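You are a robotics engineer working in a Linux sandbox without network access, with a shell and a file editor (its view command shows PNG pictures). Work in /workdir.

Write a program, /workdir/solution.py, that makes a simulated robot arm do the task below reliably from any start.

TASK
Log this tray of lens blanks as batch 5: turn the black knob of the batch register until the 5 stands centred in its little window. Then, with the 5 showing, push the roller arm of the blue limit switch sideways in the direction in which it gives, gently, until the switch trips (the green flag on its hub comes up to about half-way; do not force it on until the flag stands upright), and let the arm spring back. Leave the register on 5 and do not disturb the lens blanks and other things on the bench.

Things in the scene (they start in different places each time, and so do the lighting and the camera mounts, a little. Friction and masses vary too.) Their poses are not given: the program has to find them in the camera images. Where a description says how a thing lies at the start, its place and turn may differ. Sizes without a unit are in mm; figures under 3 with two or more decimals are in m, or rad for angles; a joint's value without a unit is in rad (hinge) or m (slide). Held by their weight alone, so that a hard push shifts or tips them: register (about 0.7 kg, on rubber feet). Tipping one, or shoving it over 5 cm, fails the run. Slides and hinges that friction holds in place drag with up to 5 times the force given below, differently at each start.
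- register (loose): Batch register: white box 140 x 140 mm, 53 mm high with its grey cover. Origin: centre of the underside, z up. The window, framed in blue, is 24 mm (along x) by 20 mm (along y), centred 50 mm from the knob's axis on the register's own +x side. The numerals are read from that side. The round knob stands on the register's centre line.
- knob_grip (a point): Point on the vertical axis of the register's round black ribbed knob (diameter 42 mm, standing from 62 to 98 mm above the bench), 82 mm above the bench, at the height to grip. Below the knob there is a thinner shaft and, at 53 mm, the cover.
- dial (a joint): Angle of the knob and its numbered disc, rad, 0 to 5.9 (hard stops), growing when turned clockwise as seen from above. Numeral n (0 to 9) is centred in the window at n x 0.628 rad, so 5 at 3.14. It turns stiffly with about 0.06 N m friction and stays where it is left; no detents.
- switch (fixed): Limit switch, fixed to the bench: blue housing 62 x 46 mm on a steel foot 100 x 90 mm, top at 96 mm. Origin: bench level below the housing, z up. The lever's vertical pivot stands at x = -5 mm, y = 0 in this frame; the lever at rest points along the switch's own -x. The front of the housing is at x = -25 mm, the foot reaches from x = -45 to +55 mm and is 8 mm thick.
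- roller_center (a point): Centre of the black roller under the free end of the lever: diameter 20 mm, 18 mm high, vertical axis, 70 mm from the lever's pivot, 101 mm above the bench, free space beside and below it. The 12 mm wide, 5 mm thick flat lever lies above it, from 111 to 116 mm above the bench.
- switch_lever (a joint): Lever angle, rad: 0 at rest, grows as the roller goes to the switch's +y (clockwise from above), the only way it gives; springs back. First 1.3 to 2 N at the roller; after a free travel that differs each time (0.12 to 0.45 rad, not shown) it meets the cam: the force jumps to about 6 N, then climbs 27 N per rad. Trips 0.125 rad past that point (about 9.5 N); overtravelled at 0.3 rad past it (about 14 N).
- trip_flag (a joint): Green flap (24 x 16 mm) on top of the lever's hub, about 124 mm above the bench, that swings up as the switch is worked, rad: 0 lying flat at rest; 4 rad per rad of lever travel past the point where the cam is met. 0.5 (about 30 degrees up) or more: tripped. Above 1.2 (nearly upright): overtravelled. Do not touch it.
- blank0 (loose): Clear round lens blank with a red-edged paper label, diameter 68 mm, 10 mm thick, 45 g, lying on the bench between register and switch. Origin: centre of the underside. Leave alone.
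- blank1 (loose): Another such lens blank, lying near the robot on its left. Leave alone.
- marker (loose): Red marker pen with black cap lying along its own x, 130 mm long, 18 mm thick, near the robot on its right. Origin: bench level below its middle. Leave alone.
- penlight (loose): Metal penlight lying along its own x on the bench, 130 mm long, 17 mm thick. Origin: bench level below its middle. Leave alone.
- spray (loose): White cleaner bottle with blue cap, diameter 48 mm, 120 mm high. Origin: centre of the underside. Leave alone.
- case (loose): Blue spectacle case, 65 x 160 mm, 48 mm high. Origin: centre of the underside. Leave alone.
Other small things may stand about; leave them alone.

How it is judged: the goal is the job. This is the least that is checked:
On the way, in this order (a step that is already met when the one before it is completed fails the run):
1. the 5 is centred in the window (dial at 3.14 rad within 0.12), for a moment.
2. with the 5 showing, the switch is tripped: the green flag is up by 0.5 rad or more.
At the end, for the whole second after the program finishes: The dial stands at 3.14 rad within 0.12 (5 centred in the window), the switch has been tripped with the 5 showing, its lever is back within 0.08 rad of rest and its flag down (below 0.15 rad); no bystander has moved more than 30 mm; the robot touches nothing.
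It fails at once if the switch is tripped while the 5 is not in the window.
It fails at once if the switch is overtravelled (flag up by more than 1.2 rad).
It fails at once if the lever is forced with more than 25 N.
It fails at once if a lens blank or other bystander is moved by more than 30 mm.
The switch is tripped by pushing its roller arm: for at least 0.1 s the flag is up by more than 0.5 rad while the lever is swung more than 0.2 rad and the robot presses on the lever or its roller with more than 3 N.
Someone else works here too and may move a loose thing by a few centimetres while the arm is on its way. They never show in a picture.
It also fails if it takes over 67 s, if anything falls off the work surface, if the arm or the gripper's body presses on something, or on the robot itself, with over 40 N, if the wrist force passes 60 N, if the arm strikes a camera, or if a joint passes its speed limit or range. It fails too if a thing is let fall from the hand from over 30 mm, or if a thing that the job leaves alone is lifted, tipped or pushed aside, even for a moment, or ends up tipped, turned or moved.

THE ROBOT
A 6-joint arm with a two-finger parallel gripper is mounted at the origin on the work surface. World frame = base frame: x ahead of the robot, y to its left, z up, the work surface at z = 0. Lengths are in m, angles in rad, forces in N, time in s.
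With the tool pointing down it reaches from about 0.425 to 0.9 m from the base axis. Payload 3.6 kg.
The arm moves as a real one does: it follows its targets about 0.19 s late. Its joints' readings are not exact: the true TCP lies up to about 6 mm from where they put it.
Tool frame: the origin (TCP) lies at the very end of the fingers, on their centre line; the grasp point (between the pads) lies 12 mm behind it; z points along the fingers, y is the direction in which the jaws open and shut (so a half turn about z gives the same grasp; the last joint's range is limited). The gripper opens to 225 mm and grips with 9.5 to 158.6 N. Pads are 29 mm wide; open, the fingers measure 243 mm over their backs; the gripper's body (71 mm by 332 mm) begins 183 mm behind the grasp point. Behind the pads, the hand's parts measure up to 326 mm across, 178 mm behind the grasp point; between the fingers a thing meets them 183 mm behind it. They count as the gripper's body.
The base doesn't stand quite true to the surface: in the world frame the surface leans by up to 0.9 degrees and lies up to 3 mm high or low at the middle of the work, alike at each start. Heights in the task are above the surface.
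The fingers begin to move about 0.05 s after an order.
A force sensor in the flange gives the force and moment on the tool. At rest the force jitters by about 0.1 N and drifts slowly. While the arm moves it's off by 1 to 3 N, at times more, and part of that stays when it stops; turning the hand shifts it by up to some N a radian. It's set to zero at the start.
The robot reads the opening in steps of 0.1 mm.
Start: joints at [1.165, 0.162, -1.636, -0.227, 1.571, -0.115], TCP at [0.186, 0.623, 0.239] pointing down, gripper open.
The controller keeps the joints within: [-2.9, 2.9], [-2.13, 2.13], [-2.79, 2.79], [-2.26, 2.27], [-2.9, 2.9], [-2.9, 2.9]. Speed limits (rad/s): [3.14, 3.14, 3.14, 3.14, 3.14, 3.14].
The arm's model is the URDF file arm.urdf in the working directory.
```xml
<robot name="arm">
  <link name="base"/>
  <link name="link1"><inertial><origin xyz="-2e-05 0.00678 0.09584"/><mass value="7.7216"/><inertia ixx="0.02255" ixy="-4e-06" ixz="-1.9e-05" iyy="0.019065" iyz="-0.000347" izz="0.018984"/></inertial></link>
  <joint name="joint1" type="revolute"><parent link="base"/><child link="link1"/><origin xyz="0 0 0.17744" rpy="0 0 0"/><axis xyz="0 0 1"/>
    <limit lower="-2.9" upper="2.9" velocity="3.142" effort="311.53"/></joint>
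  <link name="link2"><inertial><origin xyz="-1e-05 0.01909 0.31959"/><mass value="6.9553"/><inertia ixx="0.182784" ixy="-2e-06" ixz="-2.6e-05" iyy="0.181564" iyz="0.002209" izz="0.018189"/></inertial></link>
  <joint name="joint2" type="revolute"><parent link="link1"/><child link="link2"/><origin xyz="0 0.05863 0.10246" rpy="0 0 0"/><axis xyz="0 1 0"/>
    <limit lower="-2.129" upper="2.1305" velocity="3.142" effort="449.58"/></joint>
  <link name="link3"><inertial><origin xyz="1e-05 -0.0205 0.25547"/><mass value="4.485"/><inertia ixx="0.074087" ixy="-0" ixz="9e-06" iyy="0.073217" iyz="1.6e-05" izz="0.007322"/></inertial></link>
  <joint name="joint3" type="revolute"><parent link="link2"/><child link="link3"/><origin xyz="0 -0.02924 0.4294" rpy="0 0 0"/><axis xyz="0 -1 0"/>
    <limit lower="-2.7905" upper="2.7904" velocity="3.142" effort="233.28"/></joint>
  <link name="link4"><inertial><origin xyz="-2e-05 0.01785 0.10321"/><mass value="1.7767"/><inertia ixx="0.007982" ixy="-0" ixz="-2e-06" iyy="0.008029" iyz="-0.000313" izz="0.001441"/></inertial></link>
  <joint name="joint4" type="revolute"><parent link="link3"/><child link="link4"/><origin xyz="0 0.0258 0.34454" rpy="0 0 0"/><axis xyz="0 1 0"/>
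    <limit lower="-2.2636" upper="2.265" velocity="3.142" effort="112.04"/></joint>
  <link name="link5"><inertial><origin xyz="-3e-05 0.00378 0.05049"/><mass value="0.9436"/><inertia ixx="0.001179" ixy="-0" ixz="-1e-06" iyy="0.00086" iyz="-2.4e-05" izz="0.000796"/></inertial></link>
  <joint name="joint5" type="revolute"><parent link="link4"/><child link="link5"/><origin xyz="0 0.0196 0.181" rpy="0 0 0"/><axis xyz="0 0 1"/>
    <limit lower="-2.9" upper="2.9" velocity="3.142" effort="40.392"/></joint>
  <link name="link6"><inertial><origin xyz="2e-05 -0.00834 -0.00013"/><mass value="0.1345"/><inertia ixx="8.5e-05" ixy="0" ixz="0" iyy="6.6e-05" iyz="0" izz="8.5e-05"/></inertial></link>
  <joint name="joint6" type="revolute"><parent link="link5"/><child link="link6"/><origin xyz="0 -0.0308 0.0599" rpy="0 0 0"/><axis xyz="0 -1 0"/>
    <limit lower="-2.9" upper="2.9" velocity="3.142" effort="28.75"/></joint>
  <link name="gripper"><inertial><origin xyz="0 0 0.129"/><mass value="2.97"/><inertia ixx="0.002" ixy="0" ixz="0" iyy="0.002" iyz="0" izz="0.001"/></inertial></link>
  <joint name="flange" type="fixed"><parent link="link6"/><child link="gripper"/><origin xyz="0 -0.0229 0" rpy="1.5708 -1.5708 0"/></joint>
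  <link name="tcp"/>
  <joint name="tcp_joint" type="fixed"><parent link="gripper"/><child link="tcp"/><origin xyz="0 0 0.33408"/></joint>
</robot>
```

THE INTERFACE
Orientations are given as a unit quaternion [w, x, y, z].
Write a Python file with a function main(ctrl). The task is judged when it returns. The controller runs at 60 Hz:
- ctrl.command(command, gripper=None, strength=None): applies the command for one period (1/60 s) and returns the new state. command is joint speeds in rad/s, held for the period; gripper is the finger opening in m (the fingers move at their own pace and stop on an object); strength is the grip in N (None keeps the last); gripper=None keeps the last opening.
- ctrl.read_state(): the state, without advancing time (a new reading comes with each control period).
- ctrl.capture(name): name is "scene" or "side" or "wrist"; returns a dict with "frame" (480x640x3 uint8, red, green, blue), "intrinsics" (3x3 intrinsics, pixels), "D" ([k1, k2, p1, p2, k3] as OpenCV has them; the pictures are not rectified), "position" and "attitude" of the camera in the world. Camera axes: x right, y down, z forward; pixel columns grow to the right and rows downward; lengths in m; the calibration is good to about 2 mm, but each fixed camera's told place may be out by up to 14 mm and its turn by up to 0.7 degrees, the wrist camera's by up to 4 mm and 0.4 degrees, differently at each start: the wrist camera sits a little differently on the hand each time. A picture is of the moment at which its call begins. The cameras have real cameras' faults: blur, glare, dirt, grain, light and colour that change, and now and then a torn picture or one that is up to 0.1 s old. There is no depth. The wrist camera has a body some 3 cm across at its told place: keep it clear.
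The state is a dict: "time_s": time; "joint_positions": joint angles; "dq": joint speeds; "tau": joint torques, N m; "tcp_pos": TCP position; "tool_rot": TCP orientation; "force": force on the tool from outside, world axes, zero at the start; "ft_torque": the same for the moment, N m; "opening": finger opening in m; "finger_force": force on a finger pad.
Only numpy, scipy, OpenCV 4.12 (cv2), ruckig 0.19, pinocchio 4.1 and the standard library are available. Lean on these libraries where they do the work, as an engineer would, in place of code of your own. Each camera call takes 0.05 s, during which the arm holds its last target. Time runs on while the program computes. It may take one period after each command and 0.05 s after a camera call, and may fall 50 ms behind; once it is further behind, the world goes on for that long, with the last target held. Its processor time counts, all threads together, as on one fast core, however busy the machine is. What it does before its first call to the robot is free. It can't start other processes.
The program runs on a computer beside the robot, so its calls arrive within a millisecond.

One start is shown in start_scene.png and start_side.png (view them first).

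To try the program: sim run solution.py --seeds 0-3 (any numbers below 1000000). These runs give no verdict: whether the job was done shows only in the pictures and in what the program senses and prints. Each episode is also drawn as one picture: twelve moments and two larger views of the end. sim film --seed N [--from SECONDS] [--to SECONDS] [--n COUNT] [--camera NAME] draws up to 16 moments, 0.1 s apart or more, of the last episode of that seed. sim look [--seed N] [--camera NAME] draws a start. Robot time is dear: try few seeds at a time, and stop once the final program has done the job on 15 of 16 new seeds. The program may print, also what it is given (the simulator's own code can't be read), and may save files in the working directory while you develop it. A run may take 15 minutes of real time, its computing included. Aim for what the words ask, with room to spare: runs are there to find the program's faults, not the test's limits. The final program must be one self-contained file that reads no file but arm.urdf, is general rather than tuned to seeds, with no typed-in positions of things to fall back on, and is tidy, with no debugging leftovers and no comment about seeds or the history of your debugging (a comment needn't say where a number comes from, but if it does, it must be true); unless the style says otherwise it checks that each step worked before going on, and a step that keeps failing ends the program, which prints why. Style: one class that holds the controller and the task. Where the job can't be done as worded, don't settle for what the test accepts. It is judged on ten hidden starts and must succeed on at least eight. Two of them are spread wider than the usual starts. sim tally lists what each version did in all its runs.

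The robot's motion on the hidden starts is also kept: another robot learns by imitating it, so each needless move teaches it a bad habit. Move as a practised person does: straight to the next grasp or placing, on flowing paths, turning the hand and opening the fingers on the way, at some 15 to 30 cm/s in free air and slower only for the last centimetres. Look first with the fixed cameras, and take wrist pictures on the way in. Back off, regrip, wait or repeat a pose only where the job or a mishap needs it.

```bash
cd /workdir; ls -la; sim --help; nproc; python3 -V
```

View /workdir/start_scene.png

View /workdir/start_side.png

```text
total 856
drwxr-xr-x  3 agent agent   4096 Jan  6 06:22 .
drwxr-xr-x 23 root  root    4096 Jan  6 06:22 ..
-rw-r--r--  1 agent agent   3061 Jan  1  1970 arm.urdf
drwxr-xr-x  2 agent agent   4096 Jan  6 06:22 pics
-rw-r--r--  1 agent agent 551003 Jan  1  1970 start_scene.png
-rw-r--r--  1 agent agent 305391 Jan  1  1970 start_side.png
usage: sim [-h] {run,look,film,tally} ...

positional arguments:
  {run,look,film,tally}

options:
  -h, --help            show this help message and exit
4
Python 3.13.15
```

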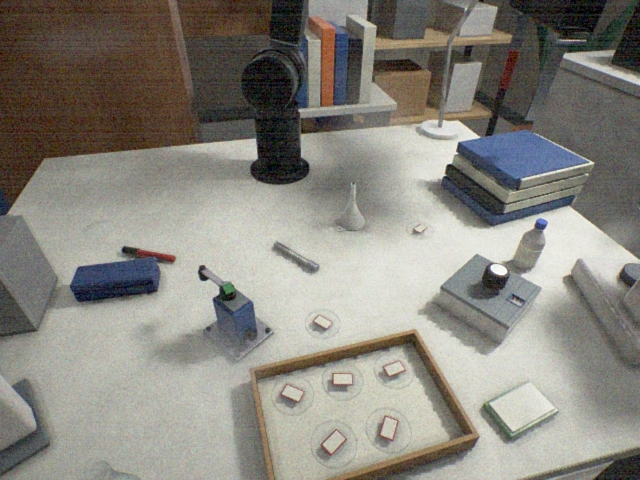

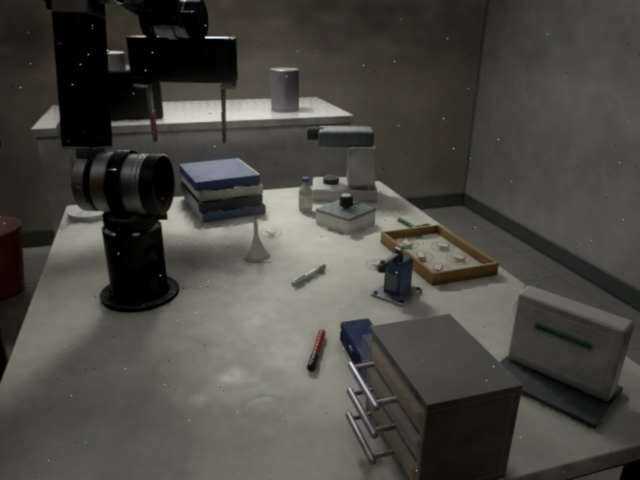

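```bash
cd /workdir; for c in run look film tally; do sim $c --help; done; cat arm.urdf | head -5; ls pics; python3 -c "import matplotlib; print('mpl')"; python3 -c "import cv2,scipy,pinocchio,ruckig;print(scipy.__version__)"
```

```text
usage: sim run [-h] [--seeds SEEDS] [--film] program

positional arguments:
  program

options:
  -h, --help     show this help message and exit
  --seeds SEEDS
  --film
usage: sim look [-h] [--seed SEED] [--camera CAMERA]

options:
  -h, --help       show this help message and exit
  --seed SEED
  --camera CAMERA
usage: sim film [-h] [--seed SEED] [--from START] [--to STOP] [--n N]
                [--camera CAMERA]

options:
  -h, --help       show this help message and exit
  --seed SEED
  --from START
  --to STOP
  --n N
  --camera CAMERA
usage: sim tally [-h] [program]

positional arguments:
  program

options:
  -h, --help  show this help message and exit
<robot name="arm">
  <link name="base"/>
  <link name="link1"><inertial><origin xyz="-2e-05 0.00678 0.09584"/><mass value="7.7216"/><inertia ixx="0.02255" ixy="-4e-06" ixz="-1.9e-05" iyy="0.019065" iyz="-0.000347" izz="0.018984"/></inertial></link>
  <joint name="joint1" type="revolute"><parent link="base"/><child link="link1"/><origin xyz="0 0 0.17744" rpy="0 0 0"/><axis xyz="0 0 1"/>
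    <limit lower="-2.9" upper="2.9" velocity="3.142" effort="311.53"/></joint>
1.16.1
Traceback (most recent call last):
  File "<string>", line 1, in <module>
    import matplotlib; print('mpl')
    ^^^^^^^^^^^^^^^^^
ModuleNotFoundError: No module named 'matplotlib'
```

```bash
cd /workdir; mkdir -p d; cat > cap.py <<'E'
import numpy as np, pickle, os, time
def main(ctrl):
    out={'state':ctrl.read_state()}
    for n in ['scene','side','wrist']:
        out[n]=[ctrl.capture(n) for _ in range(3)]
        c=out[n][0]
        print(n,{k:np.round(v,4).tolist() for k,v in c.items() if k!='frame'})
    print(out['state'])
    k=len([f for f in os.listdir('d') if f.startswith('cap')])
    pickle.dump(out,open(f'd/cap{k}_{os.getpid()}.pkl','wb'))
E
time sim run cap.py --seeds 0-1; ls d pics; sim look --seed 2; sim tally
```

```text
seed 0: ran (1.75 s)
  peaks (forces smoothed over 0.04 s; joint_speed as a share of its limit): {'wrist_N': 0.29, 'joint_speed': 0.0}
  printed:
    scene {'intrinsics': [[393.61, 0.0, 317.26], [0.0, 393.09, 241.02], [0.0, 0.0, 1.0]], 'D': [-0.0497, 0.0598, -0.0006, 0.0012, -0.021], 'position': [1.0708, -0.1434, 0.6207], 'attitude': [-0.3427, 0.711, 0.5577, -0.2569]}
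    side {'intrinsics': [[537.64, 0.0, 319.5], [0.0, 537.64, 239.5], [0.0, 0.0, 1.0]], 'D': [0.0, 0.0, 0.0, 0.0, 0.0], 'position': [0.066, -1.2648, 0.5926], 'attitude': [-0.5637, 0.8119, -0.1248, 0.0869]}
    wrist {'intrinsics': [[233.8952, 0.0, 317.5389], [0.0, 233.3654, 238.1636], [0.0, 0.0, 1.0]], 'D': [0.0, 0.0, 0.0, 0.0, 0.0], 'position': [0.2306, 0.704, 0.5312], 'attitude': [0.1085, 0.9834, -0.1444, -0.0157]}
    {'time_s': 0.0, 'joint_positions': array([ 1.16468547,  0.16183757, -1.63628369, -0.22642104,  1.57080109,
           -0.11533963]), 'dq': array([ 3.35006148e-04, -2.63841971e-04,  1.07637391e-04, -4.78320110e-04,
           -7.74999000e-04, -5.83476558e-06]), 'tau': array([-6.83691152e-02, -6.03214968e+01,  4.05940761e+01, -1.10040042e+01,
           -1.19897315e-02,  6.00605038e-03]), 'tcp_pos': array([0.18625601, 0.62246574, 0.23804168]), 'tool_rot': array([ 2.24331567e-04,  8.02088182e-01,  5.97205445e-01, -3.92346732e-04]), 'force': array([0., 0., 0.]), 'ft_torque': array([-4.74506462e-05, -6.67645752e-04,  4.03865859e-04]), 'finger_force': 0.0, 'opening': 0.224852}
seed 1: ran (1.75 s)
  peaks (forces smoothed over 0.04 s; joint_speed as a share of its limit): {'wrist_N': 0.29, 'joint_speed': 0.0}
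  printed:
    scene {'intrinsics': [[393.61, 0.0, 317.26], [0.0, 393.09, 241.02], [0.0, 0.0, 1.0]], 'D': [-0.0497, 0.0598, -0.0006, 0.0012, -0.021], 'position': [1.077, -0.1621, 0.5745], 'attitude': [-0.3607, 0.7153, 0.5398, -0.2586]}
    side {'intrinsics': [[537.64, 0.0, 319.5], [0.0, 537.64, 239.5], [0.0, 0.0, 1.0]], 'D': [0.0, 0.0, 0.0, 0.0, 0.0], 'position': [0.0658, -1.2514, 0.6081], 'attitude': [-0.5586, 0.8137, -0.1405, 0.0778]}
    wrist {'intrinsics': [[233.8952, 0.0, 317.5389], [0.0, 233.3654, 238.1636], [0.0, 0.0, 1.0]], 'D': [0.0, 0.0, 0.0, 0.0, 0.0], 'position': [0.2306, 0.704, 0.5312], 'attitude': [0.1085, 0.9834, -0.1444, -0.0157]}
    {'time_s': 0.0, 'joint_positions': array([ 1.16470379,  0.16185437, -1.63630924, -0.22643928,  1.57080627,
           -0.11529116]), 'dq': array([-0.00026475,  0.00015894,  0.00023555, -0.00015346,  0.00089393,
            0.00075092]), 'tau': array([-6.51541032e-02, -6.03409380e+01,  4.06014139e+01, -1.10018025e+01,
            4.39325408e-03,  1.38819505e-02]), 'tcp_pos': array([0.18624057, 0.62246487, 0.23802051]), 'tool_rot': array([ 2.28143264e-04,  8.02097180e-01,  5.97193351e-01, -4.04068222e-04]), 'force': array([0., 0., 0.]), 'ft_torque': array([0.00773839, 0.00515863, 0.00291591]), 'finger_force': 0.0, 'opening': 0.224852}
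2 run
d:
cap0_951.pkl
cap1_952.pkl

pics:
picture: /workdir/pics/look_1.png
version 1, cap.py: 2 runs, on seeds 0-1; peak wrist force 0 N, highest fall 0 mm, largest shift of a thing to be left alone 0 mm
The program as it stands hasn't run.

real	0m15.506s
user	0m0.052s
sys	0m0.020s
```

```bash
cd /workdir; cat > v.py <<'E'
import pickle,cv2,numpy as np,glob
fs=sorted(glob.glob('d/cap*'))
rows=[]
for f in fs:
    o=pickle.load(open(f,'rb'))
    rows.append(np.hstack([o[n][0]['frame'][...,::-1] for n in ['scene','side','wrist']]))
cv2.imwrite('d/v.png',np.vstack(rows))
E
python3 v.py; ls pics
```

View /workdir/d/v.png

View /workdir/pics/look_1.png

```text
look_1.png
```

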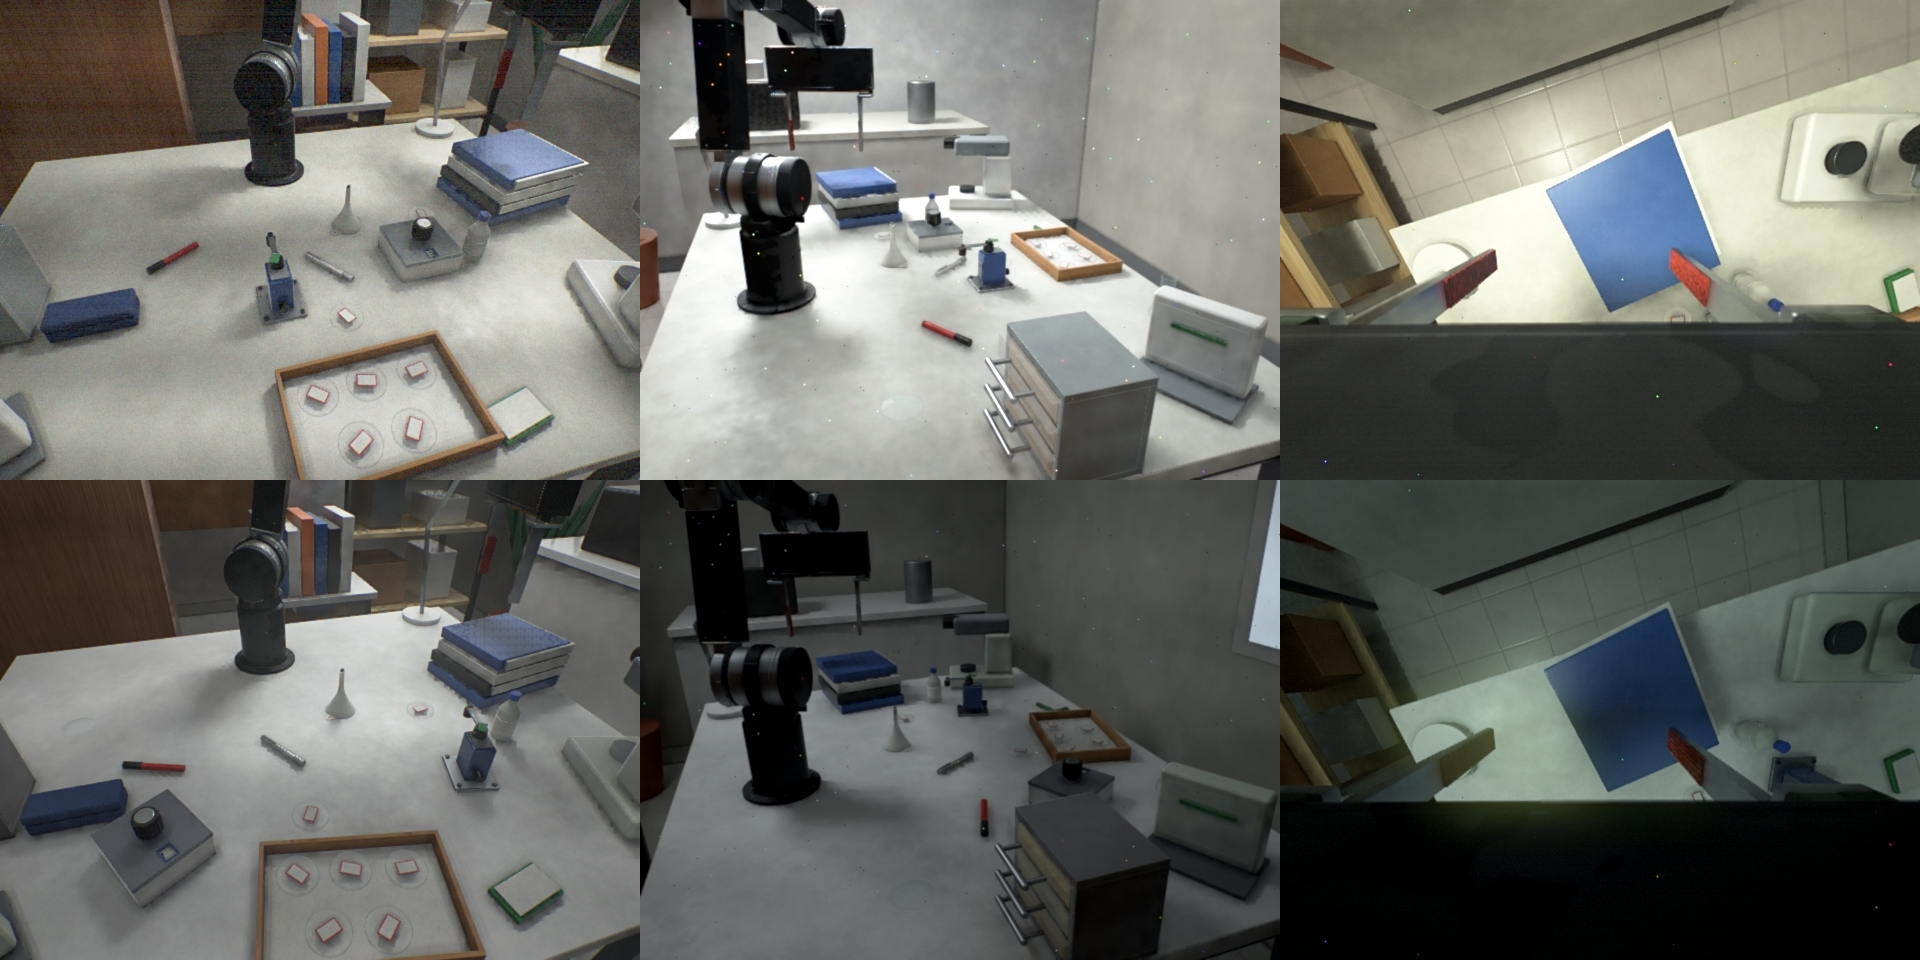

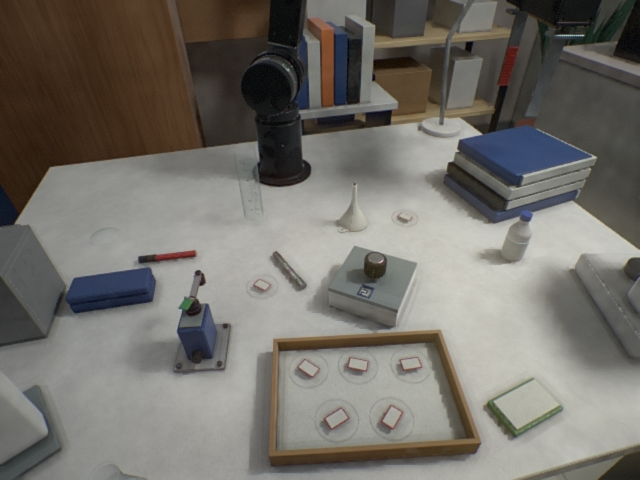

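```bash
cd /workdir; for s in 3 4 5 6 7 8 9 10 11 12 13 14; do sim look --seed $s --camera scene; done; python3 -c "
import cv2,numpy as np
im=[cv2.imread(f'pics/look_{i}.png') for i in range(2,14)]
print(im[0].shape)
cv2.imwrite('d/v.png',np.vstack([np.hstack(im[i*3:i*3+3]) for i in range(4)]))"
```

View /workdir/d/v.png

```text
picture: /workdir/pics/look_2.png
picture: /workdir/pics/look_3.png
picture: /workdir/pics/look_4.png
picture: /workdir/pics/look_5.png
picture: /workdir/pics/look_6.png
picture: /workdir/pics/look_7.png
picture: /workdir/pics/look_8.png
picture: /workdir/pics/look_9.png
picture: /workdir/pics/look_10.png
picture: /workdir/pics/look_11.png
picture: /workdir/pics/look_12.png
picture: /workdir/pics/look_13.png
(480, 640, 3)
```

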